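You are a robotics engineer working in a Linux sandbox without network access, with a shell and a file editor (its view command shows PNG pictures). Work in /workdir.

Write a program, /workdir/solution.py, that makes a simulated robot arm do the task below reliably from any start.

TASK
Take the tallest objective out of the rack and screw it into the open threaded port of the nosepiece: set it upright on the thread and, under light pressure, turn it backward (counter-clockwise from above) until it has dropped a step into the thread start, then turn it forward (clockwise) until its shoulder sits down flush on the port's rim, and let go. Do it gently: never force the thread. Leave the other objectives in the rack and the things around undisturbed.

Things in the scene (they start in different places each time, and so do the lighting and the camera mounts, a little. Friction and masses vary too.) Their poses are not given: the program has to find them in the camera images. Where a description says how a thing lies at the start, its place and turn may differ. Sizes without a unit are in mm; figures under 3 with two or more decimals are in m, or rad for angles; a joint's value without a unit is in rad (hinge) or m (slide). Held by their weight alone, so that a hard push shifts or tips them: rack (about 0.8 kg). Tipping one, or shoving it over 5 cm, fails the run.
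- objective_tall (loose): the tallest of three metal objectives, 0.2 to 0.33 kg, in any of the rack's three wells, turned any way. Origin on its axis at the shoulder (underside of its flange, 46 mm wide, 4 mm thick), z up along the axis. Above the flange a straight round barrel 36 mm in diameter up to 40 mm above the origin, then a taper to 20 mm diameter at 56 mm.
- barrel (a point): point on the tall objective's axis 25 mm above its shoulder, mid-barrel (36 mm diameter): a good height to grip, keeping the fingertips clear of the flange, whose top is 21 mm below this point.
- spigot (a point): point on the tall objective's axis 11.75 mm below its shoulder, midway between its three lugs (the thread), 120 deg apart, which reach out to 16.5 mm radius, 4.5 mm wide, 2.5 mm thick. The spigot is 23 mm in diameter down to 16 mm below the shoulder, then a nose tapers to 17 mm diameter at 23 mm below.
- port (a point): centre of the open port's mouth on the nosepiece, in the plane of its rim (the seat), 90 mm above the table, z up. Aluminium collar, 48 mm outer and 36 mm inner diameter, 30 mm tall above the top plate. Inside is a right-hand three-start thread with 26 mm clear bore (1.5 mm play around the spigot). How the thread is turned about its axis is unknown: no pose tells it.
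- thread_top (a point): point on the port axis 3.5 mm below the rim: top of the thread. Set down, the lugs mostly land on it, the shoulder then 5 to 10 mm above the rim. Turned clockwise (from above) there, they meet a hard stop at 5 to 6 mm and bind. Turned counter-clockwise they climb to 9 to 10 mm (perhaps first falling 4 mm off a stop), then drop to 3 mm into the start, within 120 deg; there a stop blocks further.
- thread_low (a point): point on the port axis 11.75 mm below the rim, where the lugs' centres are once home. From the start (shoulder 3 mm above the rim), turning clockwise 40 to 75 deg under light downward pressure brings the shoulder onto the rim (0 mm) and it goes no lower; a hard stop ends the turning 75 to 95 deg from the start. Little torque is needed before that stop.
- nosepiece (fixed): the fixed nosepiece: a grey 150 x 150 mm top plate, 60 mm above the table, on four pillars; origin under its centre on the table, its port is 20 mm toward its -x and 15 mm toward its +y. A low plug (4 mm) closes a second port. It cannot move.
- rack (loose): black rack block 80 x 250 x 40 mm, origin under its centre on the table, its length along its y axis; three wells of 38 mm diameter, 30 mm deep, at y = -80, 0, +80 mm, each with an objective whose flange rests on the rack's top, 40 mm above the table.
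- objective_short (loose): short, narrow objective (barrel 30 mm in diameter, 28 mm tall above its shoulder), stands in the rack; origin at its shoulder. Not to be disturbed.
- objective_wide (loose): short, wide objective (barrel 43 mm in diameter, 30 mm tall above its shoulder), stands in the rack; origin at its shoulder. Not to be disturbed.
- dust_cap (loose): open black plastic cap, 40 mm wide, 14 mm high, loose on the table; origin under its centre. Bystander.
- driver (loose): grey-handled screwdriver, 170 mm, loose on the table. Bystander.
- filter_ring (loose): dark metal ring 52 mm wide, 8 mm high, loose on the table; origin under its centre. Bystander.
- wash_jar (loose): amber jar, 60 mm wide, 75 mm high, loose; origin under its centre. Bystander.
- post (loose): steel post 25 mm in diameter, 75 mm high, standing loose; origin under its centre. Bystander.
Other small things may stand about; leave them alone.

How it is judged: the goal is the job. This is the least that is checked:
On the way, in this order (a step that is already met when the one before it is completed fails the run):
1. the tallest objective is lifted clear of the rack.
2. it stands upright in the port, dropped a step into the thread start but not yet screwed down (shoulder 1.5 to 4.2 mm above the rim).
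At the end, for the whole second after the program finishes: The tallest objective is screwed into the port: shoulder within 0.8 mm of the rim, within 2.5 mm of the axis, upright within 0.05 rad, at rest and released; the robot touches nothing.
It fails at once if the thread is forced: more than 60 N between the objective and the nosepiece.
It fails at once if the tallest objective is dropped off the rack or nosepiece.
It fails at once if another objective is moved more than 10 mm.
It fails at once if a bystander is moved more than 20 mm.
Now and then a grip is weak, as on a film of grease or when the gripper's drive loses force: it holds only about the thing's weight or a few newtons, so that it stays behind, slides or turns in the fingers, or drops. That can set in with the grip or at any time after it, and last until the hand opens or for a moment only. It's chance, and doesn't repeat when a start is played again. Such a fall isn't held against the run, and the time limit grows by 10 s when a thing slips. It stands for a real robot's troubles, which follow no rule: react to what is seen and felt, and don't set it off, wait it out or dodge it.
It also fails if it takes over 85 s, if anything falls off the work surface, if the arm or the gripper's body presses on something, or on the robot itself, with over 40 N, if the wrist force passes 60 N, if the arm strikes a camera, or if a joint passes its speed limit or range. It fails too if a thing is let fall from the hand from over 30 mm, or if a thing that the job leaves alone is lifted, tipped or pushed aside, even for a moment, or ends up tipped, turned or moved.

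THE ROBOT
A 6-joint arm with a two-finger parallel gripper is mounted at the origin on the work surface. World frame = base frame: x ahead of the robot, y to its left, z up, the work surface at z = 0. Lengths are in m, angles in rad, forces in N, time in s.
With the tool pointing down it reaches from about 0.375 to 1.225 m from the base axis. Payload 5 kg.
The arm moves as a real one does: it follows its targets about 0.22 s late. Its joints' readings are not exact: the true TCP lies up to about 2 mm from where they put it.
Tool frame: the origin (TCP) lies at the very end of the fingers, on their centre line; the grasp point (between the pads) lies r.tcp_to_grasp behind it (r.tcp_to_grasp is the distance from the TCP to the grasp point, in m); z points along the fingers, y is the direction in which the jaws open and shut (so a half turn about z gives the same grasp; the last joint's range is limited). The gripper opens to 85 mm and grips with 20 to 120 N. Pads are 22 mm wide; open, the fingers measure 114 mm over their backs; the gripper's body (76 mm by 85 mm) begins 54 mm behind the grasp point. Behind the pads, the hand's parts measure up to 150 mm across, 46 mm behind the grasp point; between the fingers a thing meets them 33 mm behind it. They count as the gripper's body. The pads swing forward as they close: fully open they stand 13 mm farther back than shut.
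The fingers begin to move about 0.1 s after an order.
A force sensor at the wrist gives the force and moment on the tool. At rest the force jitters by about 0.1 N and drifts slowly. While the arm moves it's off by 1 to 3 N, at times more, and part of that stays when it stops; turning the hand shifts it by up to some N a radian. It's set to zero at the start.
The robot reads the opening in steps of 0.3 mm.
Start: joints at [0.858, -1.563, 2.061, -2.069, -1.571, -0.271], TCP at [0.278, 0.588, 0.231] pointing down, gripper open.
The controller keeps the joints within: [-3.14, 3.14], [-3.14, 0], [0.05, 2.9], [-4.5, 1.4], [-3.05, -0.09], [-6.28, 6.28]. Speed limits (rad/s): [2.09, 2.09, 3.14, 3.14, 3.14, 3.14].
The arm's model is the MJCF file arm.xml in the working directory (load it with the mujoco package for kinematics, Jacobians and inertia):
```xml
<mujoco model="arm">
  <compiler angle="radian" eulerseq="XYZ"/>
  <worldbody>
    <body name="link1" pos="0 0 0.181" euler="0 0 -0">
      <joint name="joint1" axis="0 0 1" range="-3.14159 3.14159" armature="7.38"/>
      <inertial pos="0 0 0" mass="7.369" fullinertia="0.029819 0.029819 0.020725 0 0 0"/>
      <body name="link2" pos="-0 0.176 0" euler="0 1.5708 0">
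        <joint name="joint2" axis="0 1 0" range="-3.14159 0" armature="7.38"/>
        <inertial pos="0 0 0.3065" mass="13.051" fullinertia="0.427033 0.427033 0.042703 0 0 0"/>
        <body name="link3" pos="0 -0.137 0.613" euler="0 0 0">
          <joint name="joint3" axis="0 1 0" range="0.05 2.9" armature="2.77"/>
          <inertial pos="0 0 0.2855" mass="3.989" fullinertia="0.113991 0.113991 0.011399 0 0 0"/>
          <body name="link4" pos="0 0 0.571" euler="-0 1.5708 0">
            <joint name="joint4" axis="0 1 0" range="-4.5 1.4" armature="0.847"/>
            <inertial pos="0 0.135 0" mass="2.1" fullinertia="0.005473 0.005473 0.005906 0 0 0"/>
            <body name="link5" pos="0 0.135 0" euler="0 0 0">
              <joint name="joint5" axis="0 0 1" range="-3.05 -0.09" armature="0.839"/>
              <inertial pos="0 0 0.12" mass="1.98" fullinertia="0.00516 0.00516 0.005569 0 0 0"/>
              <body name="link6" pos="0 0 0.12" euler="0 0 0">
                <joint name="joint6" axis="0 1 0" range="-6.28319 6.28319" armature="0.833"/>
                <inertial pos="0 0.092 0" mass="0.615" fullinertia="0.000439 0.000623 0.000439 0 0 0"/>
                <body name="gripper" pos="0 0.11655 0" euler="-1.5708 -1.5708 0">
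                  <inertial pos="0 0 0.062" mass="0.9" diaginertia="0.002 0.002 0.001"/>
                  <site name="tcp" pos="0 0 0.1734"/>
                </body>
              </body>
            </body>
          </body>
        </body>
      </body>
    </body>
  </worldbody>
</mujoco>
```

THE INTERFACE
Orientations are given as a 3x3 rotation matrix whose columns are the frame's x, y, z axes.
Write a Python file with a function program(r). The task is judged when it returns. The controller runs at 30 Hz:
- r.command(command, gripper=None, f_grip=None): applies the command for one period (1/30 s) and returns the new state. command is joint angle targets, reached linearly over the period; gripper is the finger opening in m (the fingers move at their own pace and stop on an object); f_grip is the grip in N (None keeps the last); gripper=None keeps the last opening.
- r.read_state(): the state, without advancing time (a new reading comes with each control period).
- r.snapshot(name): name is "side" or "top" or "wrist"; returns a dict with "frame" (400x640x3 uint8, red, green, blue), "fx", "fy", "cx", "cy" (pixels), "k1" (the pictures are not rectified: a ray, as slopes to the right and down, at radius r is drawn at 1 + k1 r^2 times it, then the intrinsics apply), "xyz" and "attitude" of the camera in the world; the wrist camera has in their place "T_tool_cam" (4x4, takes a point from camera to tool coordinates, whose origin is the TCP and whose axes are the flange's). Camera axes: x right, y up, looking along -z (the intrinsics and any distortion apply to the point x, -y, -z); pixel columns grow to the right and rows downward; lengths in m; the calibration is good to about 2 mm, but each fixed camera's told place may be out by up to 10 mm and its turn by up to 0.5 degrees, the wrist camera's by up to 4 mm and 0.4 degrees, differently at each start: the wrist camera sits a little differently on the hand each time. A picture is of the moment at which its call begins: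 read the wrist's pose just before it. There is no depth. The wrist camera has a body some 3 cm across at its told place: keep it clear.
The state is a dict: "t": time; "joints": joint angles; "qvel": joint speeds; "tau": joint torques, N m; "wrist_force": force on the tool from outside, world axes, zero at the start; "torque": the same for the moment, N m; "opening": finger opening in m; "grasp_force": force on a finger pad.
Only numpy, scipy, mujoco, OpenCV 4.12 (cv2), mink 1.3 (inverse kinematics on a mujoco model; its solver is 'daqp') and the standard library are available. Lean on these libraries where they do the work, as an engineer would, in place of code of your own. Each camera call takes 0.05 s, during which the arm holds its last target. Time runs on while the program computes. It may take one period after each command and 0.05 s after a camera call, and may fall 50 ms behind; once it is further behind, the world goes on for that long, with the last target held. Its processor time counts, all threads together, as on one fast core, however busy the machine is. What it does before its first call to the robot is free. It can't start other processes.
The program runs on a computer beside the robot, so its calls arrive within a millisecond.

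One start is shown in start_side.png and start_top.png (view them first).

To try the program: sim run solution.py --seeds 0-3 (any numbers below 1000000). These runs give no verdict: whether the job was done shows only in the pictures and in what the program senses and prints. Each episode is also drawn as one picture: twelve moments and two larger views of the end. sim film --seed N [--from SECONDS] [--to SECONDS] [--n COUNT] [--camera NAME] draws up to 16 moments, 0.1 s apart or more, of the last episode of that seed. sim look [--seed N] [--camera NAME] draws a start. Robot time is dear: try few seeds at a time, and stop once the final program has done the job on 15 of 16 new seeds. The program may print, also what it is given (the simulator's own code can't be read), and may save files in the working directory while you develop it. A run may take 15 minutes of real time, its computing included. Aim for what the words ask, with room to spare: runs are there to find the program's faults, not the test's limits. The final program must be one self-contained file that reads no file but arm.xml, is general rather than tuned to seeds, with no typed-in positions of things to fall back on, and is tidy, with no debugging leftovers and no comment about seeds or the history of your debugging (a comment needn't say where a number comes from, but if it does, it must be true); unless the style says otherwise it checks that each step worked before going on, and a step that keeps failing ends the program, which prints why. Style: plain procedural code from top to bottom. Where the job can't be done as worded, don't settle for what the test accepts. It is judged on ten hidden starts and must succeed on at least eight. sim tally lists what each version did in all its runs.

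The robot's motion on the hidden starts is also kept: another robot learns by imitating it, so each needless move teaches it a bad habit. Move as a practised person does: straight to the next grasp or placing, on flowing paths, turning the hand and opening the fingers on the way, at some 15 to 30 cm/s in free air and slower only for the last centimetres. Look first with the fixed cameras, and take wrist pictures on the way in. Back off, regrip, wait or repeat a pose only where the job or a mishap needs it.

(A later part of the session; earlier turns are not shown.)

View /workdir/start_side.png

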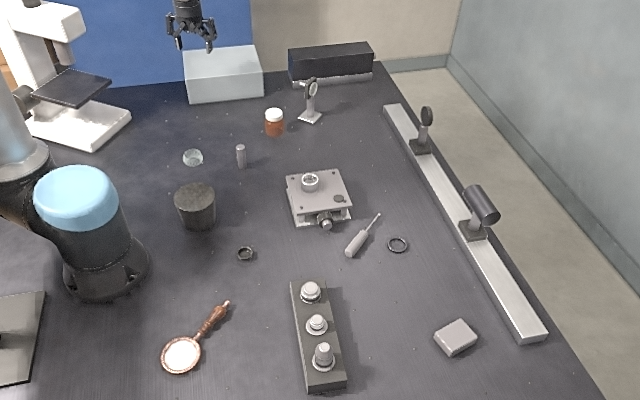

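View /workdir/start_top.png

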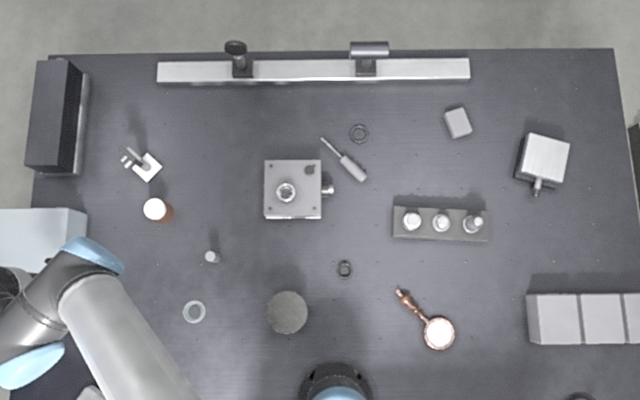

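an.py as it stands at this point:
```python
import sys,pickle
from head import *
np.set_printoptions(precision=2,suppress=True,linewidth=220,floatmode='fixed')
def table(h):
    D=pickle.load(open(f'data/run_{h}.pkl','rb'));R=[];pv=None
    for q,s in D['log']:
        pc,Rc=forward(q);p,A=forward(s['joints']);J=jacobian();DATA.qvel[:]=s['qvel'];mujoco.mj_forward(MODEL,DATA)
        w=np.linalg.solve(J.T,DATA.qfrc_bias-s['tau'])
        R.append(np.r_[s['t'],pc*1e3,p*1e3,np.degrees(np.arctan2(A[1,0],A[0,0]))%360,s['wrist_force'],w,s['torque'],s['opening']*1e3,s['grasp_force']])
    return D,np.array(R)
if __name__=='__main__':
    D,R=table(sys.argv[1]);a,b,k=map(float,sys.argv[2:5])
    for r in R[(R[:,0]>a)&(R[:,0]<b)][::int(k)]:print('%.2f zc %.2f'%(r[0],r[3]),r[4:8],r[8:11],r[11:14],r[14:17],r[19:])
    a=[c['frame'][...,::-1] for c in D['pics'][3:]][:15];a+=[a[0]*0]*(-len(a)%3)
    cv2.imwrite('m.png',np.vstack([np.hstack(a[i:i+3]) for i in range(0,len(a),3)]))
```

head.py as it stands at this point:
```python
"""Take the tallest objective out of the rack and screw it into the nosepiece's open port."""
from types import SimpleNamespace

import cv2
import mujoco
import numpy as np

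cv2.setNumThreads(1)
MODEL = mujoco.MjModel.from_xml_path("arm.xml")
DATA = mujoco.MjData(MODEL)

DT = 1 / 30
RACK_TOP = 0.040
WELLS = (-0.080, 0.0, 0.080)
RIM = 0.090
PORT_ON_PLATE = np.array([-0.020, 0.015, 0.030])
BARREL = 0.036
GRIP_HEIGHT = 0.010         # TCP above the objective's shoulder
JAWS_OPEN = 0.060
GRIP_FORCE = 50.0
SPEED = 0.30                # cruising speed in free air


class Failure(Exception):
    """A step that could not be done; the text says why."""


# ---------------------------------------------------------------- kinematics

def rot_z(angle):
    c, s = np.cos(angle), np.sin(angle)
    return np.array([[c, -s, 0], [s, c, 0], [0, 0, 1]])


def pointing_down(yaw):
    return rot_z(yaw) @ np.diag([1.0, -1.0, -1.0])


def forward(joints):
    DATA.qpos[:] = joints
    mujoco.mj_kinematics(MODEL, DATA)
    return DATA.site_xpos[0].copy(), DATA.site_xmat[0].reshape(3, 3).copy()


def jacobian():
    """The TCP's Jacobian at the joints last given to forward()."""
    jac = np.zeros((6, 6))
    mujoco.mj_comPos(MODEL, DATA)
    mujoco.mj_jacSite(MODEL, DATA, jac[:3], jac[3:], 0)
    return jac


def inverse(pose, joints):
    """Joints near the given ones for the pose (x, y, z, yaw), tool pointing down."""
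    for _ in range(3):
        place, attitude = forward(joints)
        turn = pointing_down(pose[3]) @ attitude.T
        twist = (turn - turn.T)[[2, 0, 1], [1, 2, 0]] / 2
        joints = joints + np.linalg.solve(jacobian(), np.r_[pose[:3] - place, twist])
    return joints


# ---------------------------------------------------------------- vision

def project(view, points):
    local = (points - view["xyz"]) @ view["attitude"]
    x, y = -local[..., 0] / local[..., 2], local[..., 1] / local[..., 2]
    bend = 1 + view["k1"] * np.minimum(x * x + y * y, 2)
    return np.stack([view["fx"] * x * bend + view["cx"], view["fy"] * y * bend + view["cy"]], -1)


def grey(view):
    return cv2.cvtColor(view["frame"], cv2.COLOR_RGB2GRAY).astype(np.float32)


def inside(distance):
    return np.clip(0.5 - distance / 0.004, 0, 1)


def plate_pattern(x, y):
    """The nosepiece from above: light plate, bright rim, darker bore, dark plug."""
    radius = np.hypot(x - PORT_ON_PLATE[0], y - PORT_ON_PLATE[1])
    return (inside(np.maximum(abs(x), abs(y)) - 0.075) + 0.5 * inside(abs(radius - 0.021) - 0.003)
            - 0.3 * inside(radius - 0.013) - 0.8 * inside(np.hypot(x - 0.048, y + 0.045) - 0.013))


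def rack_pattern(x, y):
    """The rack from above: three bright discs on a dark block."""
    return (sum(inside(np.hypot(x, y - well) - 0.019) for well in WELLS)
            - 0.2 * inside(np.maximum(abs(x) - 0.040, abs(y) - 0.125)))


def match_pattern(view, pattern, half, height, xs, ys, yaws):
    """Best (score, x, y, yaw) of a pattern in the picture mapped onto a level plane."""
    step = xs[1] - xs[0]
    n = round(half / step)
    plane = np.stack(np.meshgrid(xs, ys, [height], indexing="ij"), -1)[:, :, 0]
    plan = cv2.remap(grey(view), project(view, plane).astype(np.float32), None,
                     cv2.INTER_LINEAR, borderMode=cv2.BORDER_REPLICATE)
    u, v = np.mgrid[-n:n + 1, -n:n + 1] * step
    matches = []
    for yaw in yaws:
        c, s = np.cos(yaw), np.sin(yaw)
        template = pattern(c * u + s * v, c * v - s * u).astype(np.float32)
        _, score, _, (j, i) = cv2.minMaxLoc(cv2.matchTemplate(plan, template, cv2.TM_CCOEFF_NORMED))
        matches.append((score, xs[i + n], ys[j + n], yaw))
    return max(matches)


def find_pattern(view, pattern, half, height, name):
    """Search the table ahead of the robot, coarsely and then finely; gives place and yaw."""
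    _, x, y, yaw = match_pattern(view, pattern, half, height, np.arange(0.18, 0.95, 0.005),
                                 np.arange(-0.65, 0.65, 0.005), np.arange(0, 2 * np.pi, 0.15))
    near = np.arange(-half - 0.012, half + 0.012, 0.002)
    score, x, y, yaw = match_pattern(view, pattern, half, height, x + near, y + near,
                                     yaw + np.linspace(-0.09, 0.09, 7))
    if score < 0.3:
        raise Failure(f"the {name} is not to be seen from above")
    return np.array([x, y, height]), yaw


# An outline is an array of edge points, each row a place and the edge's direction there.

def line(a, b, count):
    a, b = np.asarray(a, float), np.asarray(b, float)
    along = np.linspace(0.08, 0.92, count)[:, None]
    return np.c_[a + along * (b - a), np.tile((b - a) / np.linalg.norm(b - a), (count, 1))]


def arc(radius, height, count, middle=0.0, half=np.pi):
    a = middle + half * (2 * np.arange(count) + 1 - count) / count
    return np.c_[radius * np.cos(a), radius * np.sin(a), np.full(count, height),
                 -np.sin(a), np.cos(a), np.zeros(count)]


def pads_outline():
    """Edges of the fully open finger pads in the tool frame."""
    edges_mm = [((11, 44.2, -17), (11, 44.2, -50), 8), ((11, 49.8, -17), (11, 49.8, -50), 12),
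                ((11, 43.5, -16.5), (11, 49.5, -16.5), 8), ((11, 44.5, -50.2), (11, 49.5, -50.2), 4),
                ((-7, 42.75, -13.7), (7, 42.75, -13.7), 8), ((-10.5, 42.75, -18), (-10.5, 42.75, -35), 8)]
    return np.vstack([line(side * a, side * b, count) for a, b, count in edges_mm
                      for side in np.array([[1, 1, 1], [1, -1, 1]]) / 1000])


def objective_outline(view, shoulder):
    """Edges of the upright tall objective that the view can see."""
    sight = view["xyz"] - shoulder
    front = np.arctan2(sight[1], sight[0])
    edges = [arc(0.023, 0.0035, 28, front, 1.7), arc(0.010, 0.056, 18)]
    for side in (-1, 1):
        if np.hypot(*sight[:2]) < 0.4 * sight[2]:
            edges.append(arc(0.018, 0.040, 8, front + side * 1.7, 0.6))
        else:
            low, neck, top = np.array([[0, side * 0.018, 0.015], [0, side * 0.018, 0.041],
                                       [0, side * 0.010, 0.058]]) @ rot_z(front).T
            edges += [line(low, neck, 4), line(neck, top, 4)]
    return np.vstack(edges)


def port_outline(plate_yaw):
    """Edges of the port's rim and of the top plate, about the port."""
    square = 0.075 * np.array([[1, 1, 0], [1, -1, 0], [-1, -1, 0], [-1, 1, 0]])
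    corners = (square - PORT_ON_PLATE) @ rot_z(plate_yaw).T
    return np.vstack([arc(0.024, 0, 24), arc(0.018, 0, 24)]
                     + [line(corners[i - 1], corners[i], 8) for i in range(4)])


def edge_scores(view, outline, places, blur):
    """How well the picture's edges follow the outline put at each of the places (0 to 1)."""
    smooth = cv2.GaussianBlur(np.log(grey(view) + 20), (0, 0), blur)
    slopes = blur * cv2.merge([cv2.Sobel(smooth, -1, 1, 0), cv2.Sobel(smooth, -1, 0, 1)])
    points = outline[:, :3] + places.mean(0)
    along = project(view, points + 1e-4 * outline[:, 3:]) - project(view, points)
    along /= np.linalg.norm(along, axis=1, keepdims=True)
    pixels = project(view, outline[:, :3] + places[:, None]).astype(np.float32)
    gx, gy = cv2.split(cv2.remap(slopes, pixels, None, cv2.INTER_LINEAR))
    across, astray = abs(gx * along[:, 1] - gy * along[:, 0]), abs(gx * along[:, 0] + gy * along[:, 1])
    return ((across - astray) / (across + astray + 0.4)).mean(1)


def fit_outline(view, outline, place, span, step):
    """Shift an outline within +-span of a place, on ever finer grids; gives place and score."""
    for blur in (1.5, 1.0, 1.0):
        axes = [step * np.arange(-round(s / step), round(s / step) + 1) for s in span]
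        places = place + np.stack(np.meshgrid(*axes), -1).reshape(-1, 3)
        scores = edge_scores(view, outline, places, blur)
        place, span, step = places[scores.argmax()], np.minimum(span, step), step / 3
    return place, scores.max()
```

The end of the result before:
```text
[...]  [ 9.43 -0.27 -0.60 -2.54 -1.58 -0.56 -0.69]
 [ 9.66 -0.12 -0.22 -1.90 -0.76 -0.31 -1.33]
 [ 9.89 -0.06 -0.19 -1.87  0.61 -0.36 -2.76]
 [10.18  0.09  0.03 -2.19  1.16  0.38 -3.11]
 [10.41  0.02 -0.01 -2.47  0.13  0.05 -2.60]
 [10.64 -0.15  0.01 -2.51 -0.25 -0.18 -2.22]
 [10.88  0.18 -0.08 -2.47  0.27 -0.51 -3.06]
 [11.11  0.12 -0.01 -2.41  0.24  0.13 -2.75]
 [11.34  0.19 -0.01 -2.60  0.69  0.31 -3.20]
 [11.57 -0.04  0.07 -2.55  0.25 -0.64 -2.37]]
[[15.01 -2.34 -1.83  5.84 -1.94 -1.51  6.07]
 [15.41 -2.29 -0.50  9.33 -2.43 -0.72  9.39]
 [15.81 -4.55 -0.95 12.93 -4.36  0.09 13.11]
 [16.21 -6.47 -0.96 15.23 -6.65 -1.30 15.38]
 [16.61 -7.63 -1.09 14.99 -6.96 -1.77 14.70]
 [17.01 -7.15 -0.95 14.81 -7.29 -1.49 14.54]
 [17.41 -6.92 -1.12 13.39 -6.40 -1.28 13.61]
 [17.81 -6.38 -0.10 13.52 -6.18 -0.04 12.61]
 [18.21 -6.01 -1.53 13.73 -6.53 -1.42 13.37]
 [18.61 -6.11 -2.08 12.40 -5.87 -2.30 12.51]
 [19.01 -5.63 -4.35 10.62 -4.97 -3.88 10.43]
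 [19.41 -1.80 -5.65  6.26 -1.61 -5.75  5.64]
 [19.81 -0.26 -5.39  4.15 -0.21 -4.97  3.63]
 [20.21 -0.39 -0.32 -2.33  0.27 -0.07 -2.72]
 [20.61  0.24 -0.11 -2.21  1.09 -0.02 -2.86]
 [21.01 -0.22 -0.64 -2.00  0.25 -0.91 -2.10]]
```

```bash
cd /workdir; cat > v9.py <<'E'
from an import *
rows=[]
for h in('641378','ac1158'):
    D,R=table(h);P=D['pics'];w=P[2];T=w['T_tool_cam'];d,_=fit_outline(dict(w, xyz=T[:3, 3], attitude=T[:3, :3]), pads_outline(), np.zeros(3), [.005] * 3, .001);row=[]
    for i in(5,7,9,12):
        c=P[i];A=pointing_down(0);v=dict(c,xyz=A@(T[:3,3]-d),attitude=A@T[:3,:3]);p=np.array([0,0,-.0103])
        E=np.vstack([arc(.023,.0035,10,0,1.1),arc(.01,.056,10,0,2.2),arc(.018,.040,8,0,1.)])
        im=cv2.resize(c['frame'][...,::-1],None,fx=3,fy=3,interpolation=cv2.INTER_CUBIC)
        for u in project(v,E[:,:3]+p):cv2.circle(im,tuple(np.round(u*3+1).astype(int)),2,(0,0,255),-1)
        row.append(im[630:,730:1190])
    rows.append(np.hstack(row))
cv2.imwrite('m.png',np.vstack(rows))
E
python v9.py
```

View /workdir/m.png

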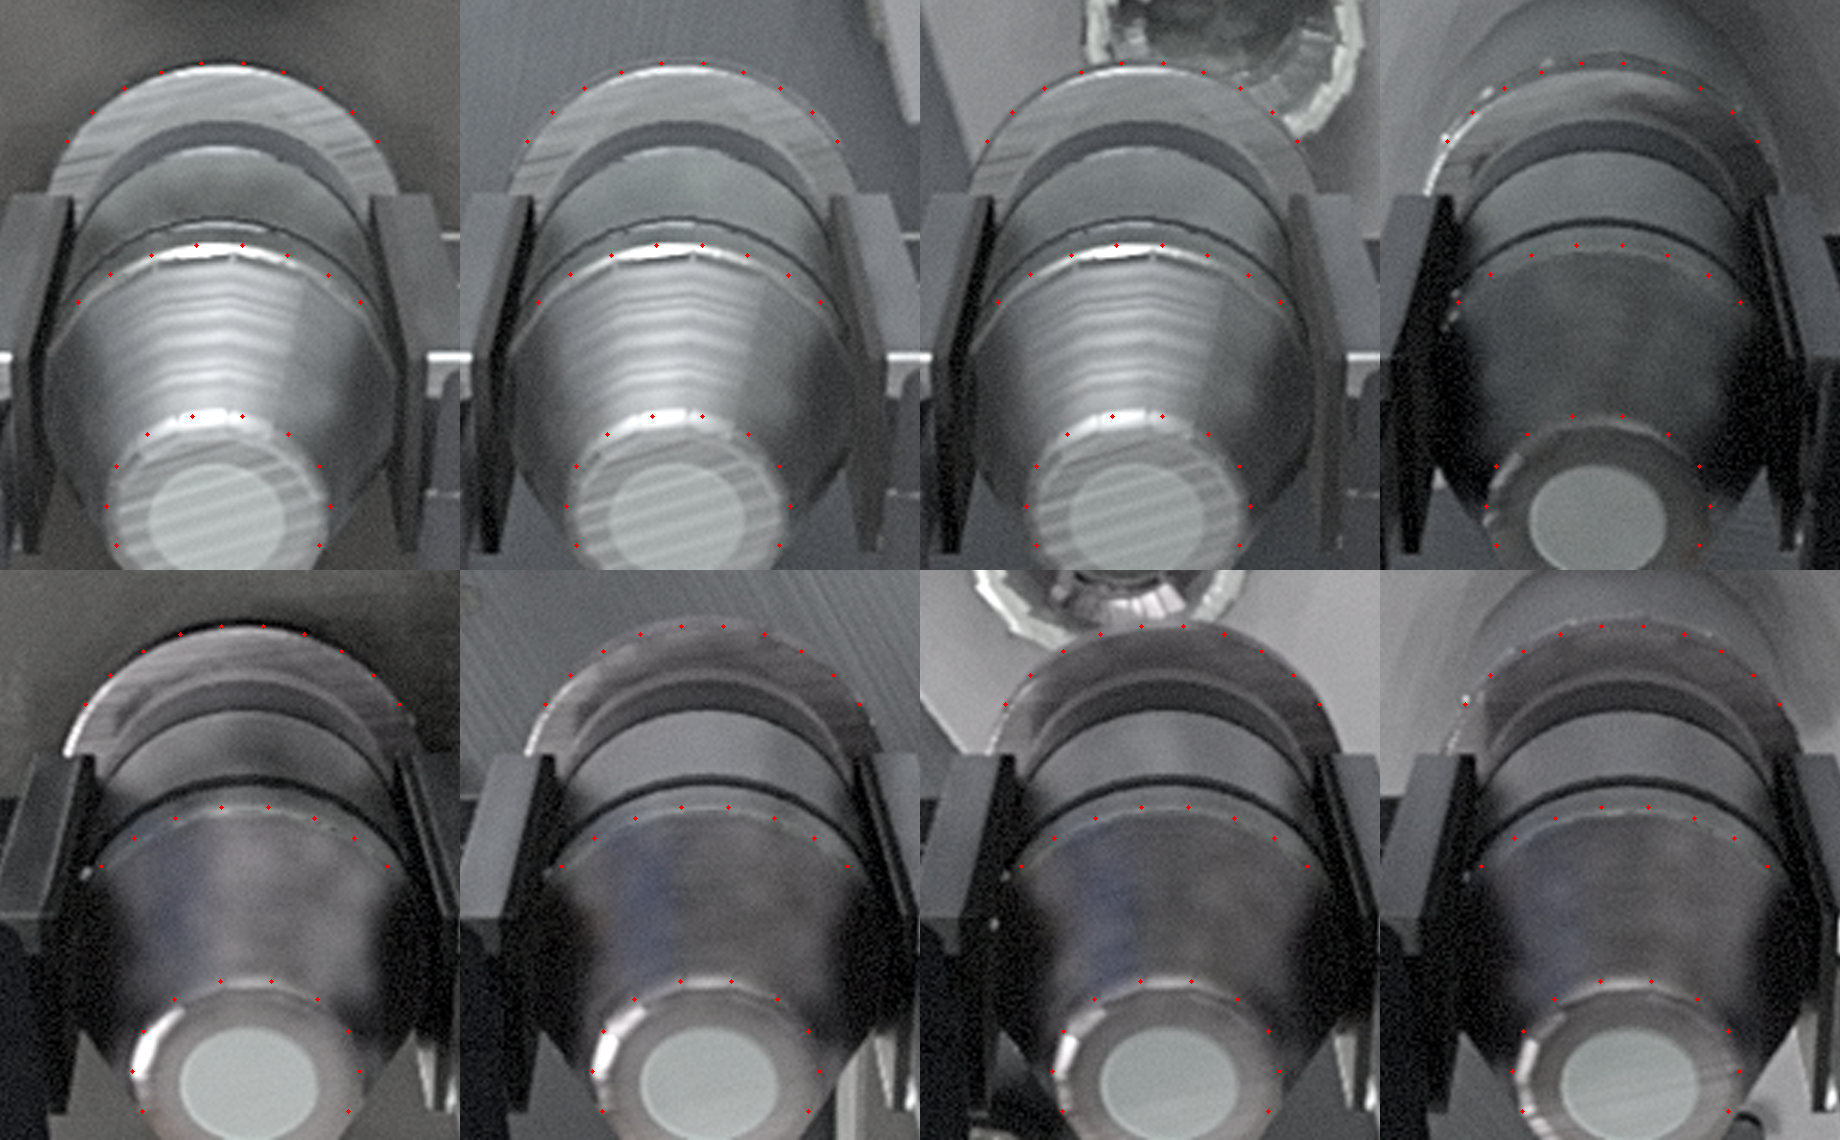

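```bash
cd /workdir; cat > v10.py <<'E'
from an import *
from scipy.signal import find_peaks
for h in('641378','ac1158'):
    D,R=table(h);P=D['pics'];w=P[2];T=w['T_tool_cam'];d,_=fit_outline(dict(w, xyz=T[:3, 3], attitude=T[:3, :3]), pads_outline(), np.zeros(3), [.005] * 3, .001);row=[]
    for i in(5,7,9,11,12):
        c=P[i];A=pointing_down(0);v=dict(c,xyz=A@(T[:3,3]-d),attitude=A@T[:3,:3]);p=np.array([0,0,-.0103])
        sc,r,p=max((fit_outline(v,arc(r,.056,24),p,(.002,.002,0),.0005)[1],r,tuple(fit_outline(v,arc(r,.056,24),p,(.002,.002,0),.0005)[0])) for r in np.arange(.0056,.0066,.0001));p=np.array(p)
        zs=np.arange(.0,.042,.0001);g=np.log(grey(v)+20)
        pr=cv2.remap(g,project(v,np.array([arc(.018,z,20,0,.9)[:,:3]+p for z in zs])).astype(np.float32),None,cv2.INTER_CUBIC).mean(1);dp=np.gradient(cv2.GaussianBlur(pr,(0,0),3).ravel())*10
        k=find_peaks(abs(dp),height=.08)[0];print(p*1e3,round(r*1e3,1),[(round(float(zs[j])*1e3,1),round(float(dp[j]),2)) for j in k])
E
python v10.py
```

```text
[ -1.39   0.11 -10.30] 6.1 [(6.1, -0.2), (14.3, 0.19), (31.6, -0.29), (32.9, 0.32), (37.3, 0.38), (39.7, -0.28), (41.3, 0.13)]
[ -1.33   0.11 -10.30] 6.1 [(6.3, -0.2), (14.7, 0.19), (31.7, -0.34), (33.1, 0.29), (37.4, 0.31), (39.8, -0.3), (41.3, 0.12)]
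[ -1.39   0.06 -10.30] 6.1 [(6.3, -0.21), (14.5, 0.2), (31.6, -0.32), (33.1, 0.28), (37.4, 0.35), (39.6, -0.34), (41.2, 0.14)]
[ -1.39   0.11 -10.30] 6.1 [(6.0, -0.19), (14.7, 0.21), (31.6, -0.35), (33.2, 0.34), (37.5, 0.36), (39.7, -0.34), (41.2, 0.13)]
[ -1.39   0.11 -10.30] 6.1 [(5.9, -0.17), (13.5, -0.12), (15.3, 0.39), (31.9, -0.47), (33.6, 0.52), (38.9, -0.1)]
[ -1.11  -0.28 -10.30] 6.1 [(2.0, 0.11), (6.0, -0.19), (13.2, -0.21), (15.0, 0.47), (30.9, -0.49), (33.4, 0.55), (37.2, 0.12), (39.5, -0.09)]
[ -1.11  -0.28 -10.30] 6.1 [(2.0, 0.12), (5.7, -0.19), (13.1, -0.18), (14.9, 0.52), (31.0, -0.45), (33.4, 0.66), (38.9, -0.11), (39.9, -0.09)]
[ -1.11  -0.33 -10.30] 6.1 [(2.2, 0.12), (5.8, -0.21), (13.0, -0.21), (14.9, 0.56), (31.0, -0.45), (33.3, 0.72), (38.9, -0.12), (40.0, -0.1)]
[ -0.94  -0.28 -10.30] 6.1 [(6.2, -0.21), (14.9, 0.35), (31.3, -0.46), (33.2, 0.34), (37.7, 0.22), (39.8, -0.36), (41.5, 0.08)]
[ -1.39  -0.33 -10.30] 6.1 [(1.3, 0.12), (5.5, -0.19), (12.5, -0.19), (14.4, 0.49), (30.7, -0.49), (33.0, 0.69), (39.1, -0.13)]
```

```bash
cd /workdir; python - <<'E'
h=open('head.py').read()
a=h.index('DT = 1 / 30');b=h.index('# ---------------------------------------------------------------- kinematics')
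h=h[:a]+'''DT = 1 / 30
UP = np.array([0.0, 0.0, 1.0])

# The parts
RACK_TOP = 0.040
WELLS = (-0.080, 0.0, 0.080)
RIM = 0.090
PORT_ON_PLATE = np.array([-0.020, 0.015, 0.030])
BARREL = 0.036
WEIGHT = 2.6                    # of the objective, give or take 0.7 N
THREAD_START = 0.0027           # shoulder above the rim once it has dropped into the start
THREAD_CREST = 0.0095           # shoulder above the rim just before it drops
CLIMB = 0.0038                  # rise per radian on top of the thread
PITCH = 0.0027                  # fall per radian inside the thread

# The handling
GRIP_HEIGHT = 0.010             # TCP above the objective's shoulder
GRIP_FORCE = 50.0
JAWS_OPEN = 0.058
LOOK_HEIGHT = 0.120             # TCP above the table, clear of the objectives in the rack
CARRY_HEIGHT = 0.150
SPEED = 0.30                    # in free air
RAMP = 0.6                      # time to reach that speed
LAG = 0.22                      # of the arm behind its targets
LEAD = 0.11                     # the part of the lag that is made up for in contact
SINK = 0.004                    # speed when feeling for the thread
TOUCH = 2.5                     # force that counts as contact
PRESS = 6.0                     # force kept on the thread
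STOP_TORQUE = 0.17              # quick rise of torque that counts as a stop
TURN = np.radians(35)
CREEP = np.radians(9)           # turning speed where a stop may be near
TRIES = 4


class Failure(Exception):
    """A step could not be done; the text says why."""


class Slip(Exception):
    """The objective did not follow the fingers; the text says how."""


'''+h[b:]
a=h.index('def edge_scores')
h=h[:a]+'''def markings_outline():
    """The held objective's lens, groove and band, each edge with its lighter side on its left."""
    backward = np.array([1, 1, 1, -1, -1, -1])
    return np.vstack([arc(0.006, 0.0575, 20),
                      arc(0.018, 0.0358, 12, 0, 1), arc(0.018, 0.0340, 12, 0, 1) * backward,
                      arc(0.018, 0.0178, 12, 0, 1), arc(0.018, 0.0090, 12, 0, 1) * backward])


def slopes(view, blur):
    """The picture's relative brightness gradients, kept with the view."""
    if blur not in view:
        smooth = cv2.GaussianBlur(np.log(grey(view) + 20), (0, 0), blur)
        view[blur] = blur * cv2.merge([cv2.Sobel(smooth, -1, 1, 0), cv2.Sobel(smooth, -1, 0, 1)])
    return view[blur]


def edge_scores(view, outline, places, blur=1.0, sided=False):
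    """How well the picture's edges follow the outline put at each of the places (1 at best)."""
    points = outline[:, :3] + places.mean(0)
    along = project(view, points + 1e-4 * outline[:, 3:]) - project(view, points)
    along /= np.linalg.norm(along, axis=1, keepdims=True)
    pixels = project(view, outline[:, :3] + places[:, None]).astype(np.float32)
    gx, gy = cv2.split(cv2.remap(slopes(view, blur), pixels, None, cv2.INTER_LINEAR))
    across, astray = gx * along[:, 1] - gy * along[:, 0], abs(gx * along[:, 0] + gy * along[:, 1])
    return (((across if sided else abs(across)) - astray) / (abs(across) + astray + 0.4)).mean(1)


def fit_outline(view, outline, place, span, step, sided=False):
    """Shift an outline within +-span of a place, on ever finer grids; gives place and score."""
    for blur in (1.0 if sided else 1.5, 1.0, 1.0):
        axes = [step * np.arange(-round(s / step), round(s / step) + 1) for s in span]
        places = place + np.stack(np.meshgrid(*axes), -1).reshape(-1, 3)
        scores = edge_scores(view, outline, places, blur, sided)
        place, span, step = places[scores.argmax()], np.minimum(span, step), step / 3
    return place, scores.max()


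'''
open('head.py','w').write(h)
E
cat > v8.py <<'E'
from an import *
for h in('641378','ac1158'):
    D,R=table(h);P=D['pics'];w=P[2];T=w['T_tool_cam'];d,_=fit_outline(dict(w, xyz=T[:3, 3], attitude=T[:3, :3]), pads_outline(), np.zeros(3), [.005] * 3, .001)
    ref=None
    for c in P[5:]:
        A=pointing_down(0);v=dict(c,xyz=A@(T[:3,3]-d),attitude=A@T[:3,:3]);p=np.array([0,0,-.0103])
        E=markings_outline()
        a,s=fit_outline(v,E,p,[.003,.001,.004],.0005,True)
        if ref is None:ref=fit_outline(v,E,p,[.004,.002,0],.0005,True)[0];print(ref*1e3)
        b,s2=fit_outline(v,E,ref,[0,0,.03],.0005,True)
        zs=np.arange(-.03,.01,.0002);sc=edge_scores(v,E,ref+np.outer(zs,[0,0,1]),1,True)
        print(round(c['state']['t'],1),a*1e3,round(s,2),(b-ref)[2:]*1e3,round(s2,2),'next',sc[abs(zs)>.002].max().round(2))
E
python v8.py
```

```text
[ -0.06   0.00 -10.30]
5.4 [ -0.06   0.00 -10.30] 0.36 [0.00] 0.36 next 0.05
6.2 [ -0.22   0.06 -10.63] 0.39 [0.00] 0.39 next 0.03
7.5 [ -0.33   0.06 -10.80] 0.41 [0.00] 0.4 next 0.03
7.7 [ -0.39   0.06 -10.91] 0.41 [0.11] 0.4 next 0.04
7.9 [ -0.39   0.11 -10.91] 0.41 [0.11] 0.41 next 0.05
9.5 [ -0.44   0.11 -10.97] 0.43 [0.11] 0.42 next 0.07
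16.0 [ -0.22   0.11 -10.47] 0.43 [0.17] 0.43 next 0.03
21.1 [ -0.22   0.00 -10.19] 0.53 [0.39] 0.53 next 0.04
22.9 [-2.44  0.67 -7.97] -0.04 [20.61] -0.01 next -0.06
[  0.11  -0.28 -10.30]
5.7 [  0.11  -0.28 -10.24] 0.54 [0.06] 0.54 next 0.05
6.6 [  0.28  -0.33 -10.08] 0.55 [0.00] 0.55 next 0.01
7.8 [  0.17  -0.39 -10.24] 0.57 [0.00] 0.57 next 0.06
8.1 [  0.22  -0.39 -10.13] 0.57 [0.06] 0.56 next 0.1
8.3 [  0.22  -0.39 -10.13] 0.58 [-0.11] 0.58 next 0.1
9.9 [  0.22  -0.44 -10.08] 0.57 [0.06] 0.56 next 0.1
23.9 [  0.33  -0.22 -10.36] 0.5 [-0.44] 0.5 next 0.08
29.0 [ -0.11  -0.33 -10.52] 0.57 [0.17] 0.56 next 0.09
30.7 [-1.83 -0.06 -5.80] -0.05 [25.83] -0.03 next -0.07
```

```bash
cd /workdir; cat > tail.py <<'E'
# ---------------------------------------------------------------- motion and sensing

def connect(r):
    """What the steps share. Poses are (x, y, z, yaw) of the TCP."""
    state = r.read_state()
    tcp, attitude = forward(state["joints"])
    return SimpleNamespace(
        r=r, state=state, clock=state["t"], joints=state["joints"], tcp=tcp,
        goal=np.r_[tcp, np.arctan2(attitude[1, 0], attitude[0, 0])],    # pose when all moves are done
        moves=[], velocity=np.zeros(4), jaws=JAWS_OPEN,
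        force=np.zeros(3), force_drift=np.zeros(3), twist=0.0, mean_torque=0.0,
        mount=np.zeros(3),                      # correction to the wrist camera's told place
        held=-GRIP_HEIGHT * UP,                 # shoulder from the TCP, in level axes that turn with the hand
        doubt=0.0)                              # how far the height in that may be out


def progress(t, duration):
    """Share of a move done at time t: smooth start, even speed, smooth end."""
    ramp = min(RAMP, duration / 2)
    times = np.array([t, t - duration + ramp])
    u = np.clip(times / ramp, 0, 1)
    covered = ramp * (u ** 3 - u ** 4 / 2) + np.maximum(times - ramp, 0)
    return (covered[0] - covered[1]) / (duration - ramp)


def move(arm, duration, xy=None, z=None, yaw=None, delay=0.0):
    """Order a move. Moves that overlap in time add up to one flowing path."""
    goal = arm.goal.copy()
    if xy is not None:
        goal[:2] = xy[:2]
    if z is not None:
        goal[2] = z
    if yaw is not None:
        goal[3] = yaw
    arm.moves.append((arm.clock + delay, duration, goal - arm.goal))
    arm.goal = goal


def travel_time(arm, place):
    return max(np.linalg.norm(place[:2] - arm.goal[:2]) / SPEED + RAMP, 1.0)


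def tick(arm):
    """Run one control period and bring the measurements up to date."""
    arm.clock += np.clip(arm.r.read_state()["t"] + DT - arm.clock, DT, 1.4 * DT)
    arm.moves = [m for m in arm.moves if m[0] + m[1] > arm.clock]
    pose = arm.goal + LEAD * arm.velocity
    for start, duration, shift in arm.moves:
        pose -= shift * (1 - progress(arm.clock - start, duration))
    arm.joints = inverse(pose, arm.joints)
    before, state = arm.state, arm.r.command(arm.joints, arm.jaws, GRIP_FORCE)
    arm.state, arm.clock = state, max(arm.clock, state["t"] - 0.1)
    arm.tcp, _ = forward(state["joints"])

    # The wrist sensor is quick but drifts as the hand turns; the joint torques tell the drift.
    DATA.qvel[:] = state["qvel"]
    DATA.qacc[:] = (state["qvel"] - before["qvel"]) / (state["t"] - before["t"])
    mujoco.mj_inverse(MODEL, DATA)
    from_joints = np.linalg.solve(jacobian().T, DATA.qfrc_inverse - state["tau"])[:3]
    arm.force_drift += (state["wrist_force"] - from_joints - arm.force_drift) * DT / 0.4
    arm.force = state["wrist_force"] - arm.force_drift + WEIGHT * UP
    arm.twist = state["torque"][2] - arm.mean_torque
    arm.mean_torque += arm.twist * DT / 0.4


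def run(arm, duration):
    end = arm.clock + duration
    while arm.clock < end - 1e-6:
        tick(arm)


def wrist_view(arm, from_hand=False):
    """A wrist picture, with the camera's pose in the world or in the axes of arm.held."""
    place, attitude = (np.zeros(3), pointing_down(0)) if from_hand else forward(arm.r.read_state()["joints"])
    view = arm.r.snapshot("wrist")
    mount = view["T_tool_cam"]
    return dict(view, xyz=place + attitude @ (mount[:3, 3] + arm.mount), attitude=attitude @ mount[:3, :3])


def slide_in_hand(arm):
    """How far the objective has slid up between the fingers; None if it is not there."""
    if abs(arm.state["opening"] - BARREL) > 0.004:
        return None
    place, score = fit_outline(wrist_view(arm, from_hand=True), markings_outline(), arm.held,
                               (0, 0.0005, 0.025), 0.0005, sided=True)
    return place[2] - arm.held[2] if score > 0.15 else None


def check_grip(arm):
    slide = slide_in_hand(arm)
    if slide is None or abs(slide) > 0.0009:
        raise Slip("the objective slid in the fingers")
    return slide


def shoulder_height(arm):
    """Of the held objective above the rim, allowing for the give of the fingers."""
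    return arm.tcp[2] + arm.held[2] - RIM + 2.5e-5 * max(arm.force[2], 0)


def press(arm, spin=0.0, slope=0.0):
    """One period of pressing lightly down, yielding sideways, and turning along a given slope."""
    side = np.linalg.norm(arm.force[:2])
    sideways = arm.force[:2] / max(side, 1) * np.interp(side, [2.5, 15], [0, 0.004])
    rise = np.interp(arm.force[2], [1.5, TOUCH + 0.5, PRESS, PRESS + 30], [-SINK, -0.0007, 0, 0.0045])
    arm.velocity[3] += 0.6 * (spin - arm.velocity[3])
    arm.velocity[:3] += 0.7 * (np.r_[sideways, rise + slope * arm.velocity[3]] - arm.velocity[:3])
    arm.goal = arm.goal + arm.velocity * DT
    tick(arm)


def close_jaws(arm):
    """Shut the fingers; true if they hold the barrel firmly."""
    arm.jaws = 0.0
    end = arm.clock + 0.9
    while arm.state["grasp_force"] < 0.7 * GRIP_FORCE and arm.clock < end:
        tick(arm)
    run(arm, 0.1)
    return arm.state["grasp_force"] > 0.5 * GRIP_FORCE and abs(arm.state["opening"] - BARREL) < 0.004


def open_jaws(arm):
    arm.jaws, arm.velocity = JAWS_OPEN, np.zeros(4)
    end = arm.clock + 1.5
    while arm.state["opening"] < 0.045:
        if arm.clock > end:
            raise Failure("the fingers do not open")
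        tick(arm)


# ---------------------------------------------------------------- the steps

def survey(arm):
    """Find the port and the tall objective in the fixed cameras, to a centimetre or two."""
    top, side = arm.r.snapshot("top"), arm.r.snapshot("side")
    plate, plate_yaw = find_pattern(top, plate_pattern, 0.110, RIM - PORT_ON_PLATE[2], "nosepiece")
    rack, rack_yaw = find_pattern(top, rack_pattern, 0.125, RACK_TOP + 0.025, "rack")
    wells = [np.r_[rack[:2], RACK_TOP] + rot_z(rack_yaw) @ [0, y, 0] for y in WELLS]
    wells.sort(key=lambda w: -fit_outline(side, objective_outline(side, w), w, (0.032, 0.032, 0), 0.002)[1])
    return SimpleNamespace(port=plate + rot_z(plate_yaw) @ PORT_ON_PLATE, plate_yaw=plate_yaw,
                           wells=wells, grip_yaw=(rack_yaw + np.pi / 2) % np.pi)


def calibrate_wrist_camera(arm):
    """Find how the camera sits on the hand from where it sees the open fingers."""
    shift, score = fit_outline(wrist_view(arm, from_hand=True), pads_outline(), np.zeros(3), [0.005] * 3, 0.001)
    if score < 0.2:
        raise Failure("the wrist camera does not see the fingers")
    arm.mount = -pointing_down(0) @ shift


def see_objective(arm, near, span):
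    """The upright tall objective's shoulder in a wrist picture; None if it is not near there."""
    view = wrist_view(arm)
    place, score = fit_outline(view, objective_outline(view, near), near, (span, span, 0), 0.0015)
    return place if score > 0.36 else None


def approach_rack(arm, scene):
    """Fly to the likeliest well, and on to the next if the wrist camera disagrees."""
    for well in scene.wells:
        duration = travel_time(arm, well)
        move(arm, duration, xy=well, yaw=scene.grip_yaw)
        move(arm, 0.6 * duration, z=LOOK_HEIGHT, delay=0.5 * duration)
        run(arm, duration - 0.15)
        objective = see_objective(arm, well, 0.030)
        if objective is not None:
            return objective
    raise Failure("the tall objective is in none of the wells")


def pick(arm, objective):
    """Grip the standing objective and start lifting it; grip again if it stays behind."""
    for _ in range(TRIES):
        move(arm, 0.5, xy=objective)
        move(arm, 1.0, z=objective[2] + GRIP_HEIGHT, delay=0.1)
        run(arm, 0.65)
        seen = see_objective(arm, objective, 0.006)
        if seen is not None:
            objective = seen
            move(arm, 0.3, xy=objective)
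        run(arm, 0.55)
        if close_jaws(arm):
            hang = objective[2] - arm.tcp[2] - 2.5e-5 * max(arm.force[2], 0)
            arm.held, score = fit_outline(wrist_view(arm, from_hand=True), markings_outline(), hang * UP,
                                          (0.005, 0.002, 0), 0.0005, sided=True)
            move(arm, 1.1, z=CARRY_HEIGHT)
            run(arm, 0.55)
            slide = slide_in_hand(arm)
            if slide is not None and slide > -0.003:
                return
            move(arm, 1.0, z=objective[2] - hang - (-0.03 if slide is None else slide) + 0.002)
            run(arm, 1.2)
        print("the objective did not come with the fingers: gripping again")
        open_jaws(arm)
    raise Failure("the objective cannot be lifted")


def see_port(arm, scene, span):
    view = wrist_view(arm)
    port, _ = fit_outline(view, port_outline(scene.plate_yaw), scene.port, (span, span, 0), 0.0015)
    yaw = max(scene.plate_yaw + np.linspace(-0.035, 0.035, 11),
              key=lambda yaw: edge_scores(view, port_outline(yaw), port[None], 1.5)[0])
    port, score = fit_outline(view, port_outline(yaw), port, (0.001, 0.001, 0), 0.0005)
    if score > 0.25:
        scene.port, scene.plate_yaw = port, yaw
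    return score > 0.25


def over_port(arm, scene):
    return scene.port - rot_z(arm.goal[3]) @ arm.held


def carry(arm, scene):
    """Bring the objective over the port, sighting the port on the way in."""
    duration = travel_time(arm, scene.port)
    move(arm, duration, xy=scene.port, delay=0.05)
    run(arm, duration - 0.25)
    seen = False
    for _ in range(2):
        seen |= see_port(arm, scene, 0.004 if seen else 0.030)
        move(arm, 0.5, xy=over_port(arm, scene))
        run(arm, 0.15)
    if not seen:
        raise Failure("the wrist camera does not find the port")


def set_on_thread(arm, scene):
    """Lower the objective into the port until its lugs rest on the thread."""
    slide = slide_in_hand(arm)
    if slide is None:
        raise Failure("the objective fell from the fingers")
    if abs(slide) > 0.0005:
        arm.held, arm.doubt = arm.held + slide * UP, 0.001
    clear = over_port(arm, scene)[2]
    move(arm, 0.8, z=clear + 0.020)
    move(arm, 1.0, z=clear + 0.014, delay=0.3)
    run(arm, 0.9)
    end = arm.clock + 8
    while arm.force[2] < TOUCH or shoulder_height(arm) > THREAD_CREST + 0.0018:
        if arm.clock > end:
            raise Failure("the objective does not go into the port")
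        press(arm)


def turn_back(arm):
    """Turn counter-clockwise while the lugs bear, until they have dropped into the thread start."""
    highest = marked_height = shoulder_height(arm)
    first_yaw = marked_yaw = arm.goal[3]
    end, next_check = arm.clock + 20, arm.clock + 0.5
    while arm.clock < end and arm.goal[3] - first_yaw < np.radians(160):
        height, load = shoulder_height(arm), arm.force[2]
        highest = max(highest, height)
        low = height < THREAD_START + 0.0016 + arm.doubt
        blocked = arm.twist < -STOP_TORQUE
        if low and load > TOUCH + 1 and (blocked or highest - height > 0.0058):
            check_grip(arm)
            return
        if abs(height - marked_height) > 0.0005:
            marked_height, marked_yaw = height, arm.goal[3]
        if arm.goal[3] - marked_yaw > np.radians(45):
            raise Slip("the objective turned in the fingers")
        if arm.clock > next_check:
            check_grip(arm)
            next_check = arm.clock + 1.0
        spin = -CREEP if blocked else (CREEP if low else TURN) * np.interp(load, [1.5, TOUCH + 1], [0, 1])
        climbing = not low and height < THREAD_CREST - 0.0005
        press(arm, spin, 0.8 * CLIMB * climbing)
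    raise Slip("the objective did not drop into the thread start")


def turn_forward(arm):
    """Turn clockwise until the shoulder is down on the rim and goes no lower."""
    yaws, heights = [], []
    end, next_check = arm.clock + 20, arm.clock + 1.0
    while arm.clock < end:
        height = shoulder_height(arm)
        yaws.append(-arm.goal[3])
        heights.append(height)
        lately, of_late = np.interp(yaws[-1] - np.radians([7, 45]), yaws, heights, left=np.inf) - height
        blocked = arm.twist > STOP_TORQUE
        if blocked or (height < 0.0004 - arm.doubt and lately < 0.0001 and arm.force[2] > TOUCH):
            arm.velocity[:] = 0
            if height + check_grip(arm) < 0.0008 + arm.doubt:
                return
            raise Slip("the objective binds above the rim")
        if of_late < 0.0003:
            raise Slip("the objective turned in the fingers")
        if arm.clock > next_check:
            check_grip(arm)
            next_check = arm.clock + 1.0
        near_stop = height < 0.0005 + arm.doubt and (arm.doubt or lately < 0.0001)
        spin = CREEP if near_stop else np.interp(height, [0, 0.0008], [0.5 * TURN, TURN])
        press(arm, -spin, 0.8 * PITCH * (0.0002 < height < THREAD_START - 0.0002))
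    raise Slip("the objective did not go down")


def regrip(arm, scene):
    """Let the objective stand in the port and take it afresh."""
    open_jaws(arm)
    move(arm, 0.8, xy=scene.port, z=RIM + GRIP_HEIGHT + np.clip(shoulder_height(arm), 0.007, THREAD_CREST),
         yaw=np.clip(arm.goal[3], scene.grip_yaw - 0.8, scene.grip_yaw + 0.8))
    run(arm, 0.9)
    close_jaws(arm)
    arm.held, score = fit_outline(wrist_view(arm, from_hand=True), markings_outline(),
                                  np.r_[0, arm.held[1], RIM + 0.005 - arm.tcp[2]], (0.004, 0.0005, 0.008), 0.0005, sided=True)
    arm.doubt = 0.001
    if score < 0.15:
        raise Failure("the objective no longer stands in the port")


def screw_in(arm, scene):
    started = False
    for _ in range(TRIES):
        try:
            if not started:
                turn_back(arm)
                arm.held[2] += THREAD_START - shoulder_height(arm)
                started, arm.doubt = True, 0.0
            turn_forward(arm)
            return
        except Slip as slip:
            print(f"{slip}: gripping again")
            regrip(arm, scene)
    raise Failure("the objective cannot be screwed in")


def let_go(arm, scene):
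    """Open the fingers, rise clear and see that the objective has stayed in the port."""
    open_jaws(arm)
    move(arm, 0.9, z=RIM + 0.095)
    run(arm, 0.9)
    if see_objective(arm, scene.port, 0.003) is None:
        raise Failure("the objective is not seen standing in the port")


def program(r):
    arm = connect(r)
    try:
        scene = survey(arm)
        calibrate_wrist_camera(arm)
        objective = approach_rack(arm, scene)
        pick(arm, objective)
        carry(arm, scene)
        set_on_thread(arm, scene)
        screw_in(arm, scene)
        let_go(arm, scene)
        print("the objective is screwed in")
    except Failure as failure:
        print(f"stopped: {failure}")
E
cat >> wrap.py <<'E'

def _trace(name):
    f = globals()[name]
    def g(arm, *a, **k):
        try: return f(arm, *a, **k)
        finally:
            print(f"{name} t={arm.state['t']:.1f} h={shoulder_height(arm)*1e3:.2f} yaw={np.degrees(arm.goal[3]):.0f} F={arm.force.round(1)} tw={arm.twist:.2f} held={(arm.held*1e3).round(1)} xy={(arm.goal[:2]*1e3).round(1)}", ' '.join(_notes)); _notes.clear()
    globals()[name] = g
_notes = []
for _n in ("approach_rack", "pick", "carry", "set_on_thread", "turn_back", "turn_forward", "regrip", "let_go"): _trace(_n)
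_fit = fit_outline
def fit_outline(v, o, p, *a, **k):
    q, s = _fit(v, o, p, *a, **k); _notes.append(f"{s:.2f}/{np.linalg.norm(q-p)*1e3:.1f}"); return q, s
E
cat > go.sh <<'E'
cat head.py tail.py > solution.py; cat solution.py wrap.py > dev.py; sim run dev.py --seeds $1 | grep -v "drawn\|printed"
E
sh go.sh 0-5
```

```text
seed 0: ran (1.52 s, 0.07 s of it while the program computed)
  peaks (forces smoothed over 0.04 s; joint_speed as a share of its limit): {'wrist_N': 0.02, 'joint_speed': 0.0}
    stopped: the wrist camera does not see the fingers
    log 8a90f1
seed 1: ran (1.51 s, 0.06 s of it while the program computed)
  peaks (forces smoothed over 0.04 s; joint_speed as a share of its limit): {'wrist_N': 0.02, 'joint_speed': 0.0}
    stopped: the wrist camera does not see the fingers
    log 641378
seed 2: ran (1.56 s, 0.11 s of it while the program computed)
  peaks (forces smoothed over 0.04 s; joint_speed as a share of its limit): {'wrist_N': 0.03, 'joint_speed': 0.0}
    stopped: the wrist camera does not see the fingers
    log 74c3f6
seed 3: ran (1.6 s, 0.15 s of it while the program computed)
  peaks (forces smoothed over 0.04 s; joint_speed as a share of its limit): {'wrist_N': 0.03, 'joint_speed': 0.0}
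    stopped: the wrist camera does not see the fingers
    log ac1158
seed 4: ran (1.45 s)
  peaks (forces smoothed over 0.04 s; joint_speed as a share of its limit): {'wrist_N': 0.02, 'joint_speed': 0.0}
    stopped: the wrist camera does not see the fingers
    log 8ede0d
seed 5: ran (1.58 s, 0.13 s of it while the program computed)
  peaks (forces smoothed over 0.04 s; joint_speed as a share of its limit): {'wrist_N': 0.03, 'joint_speed': 0.0}
    stopped: the wrist camera does not see the fingers
    log 96ba44
6 run
```

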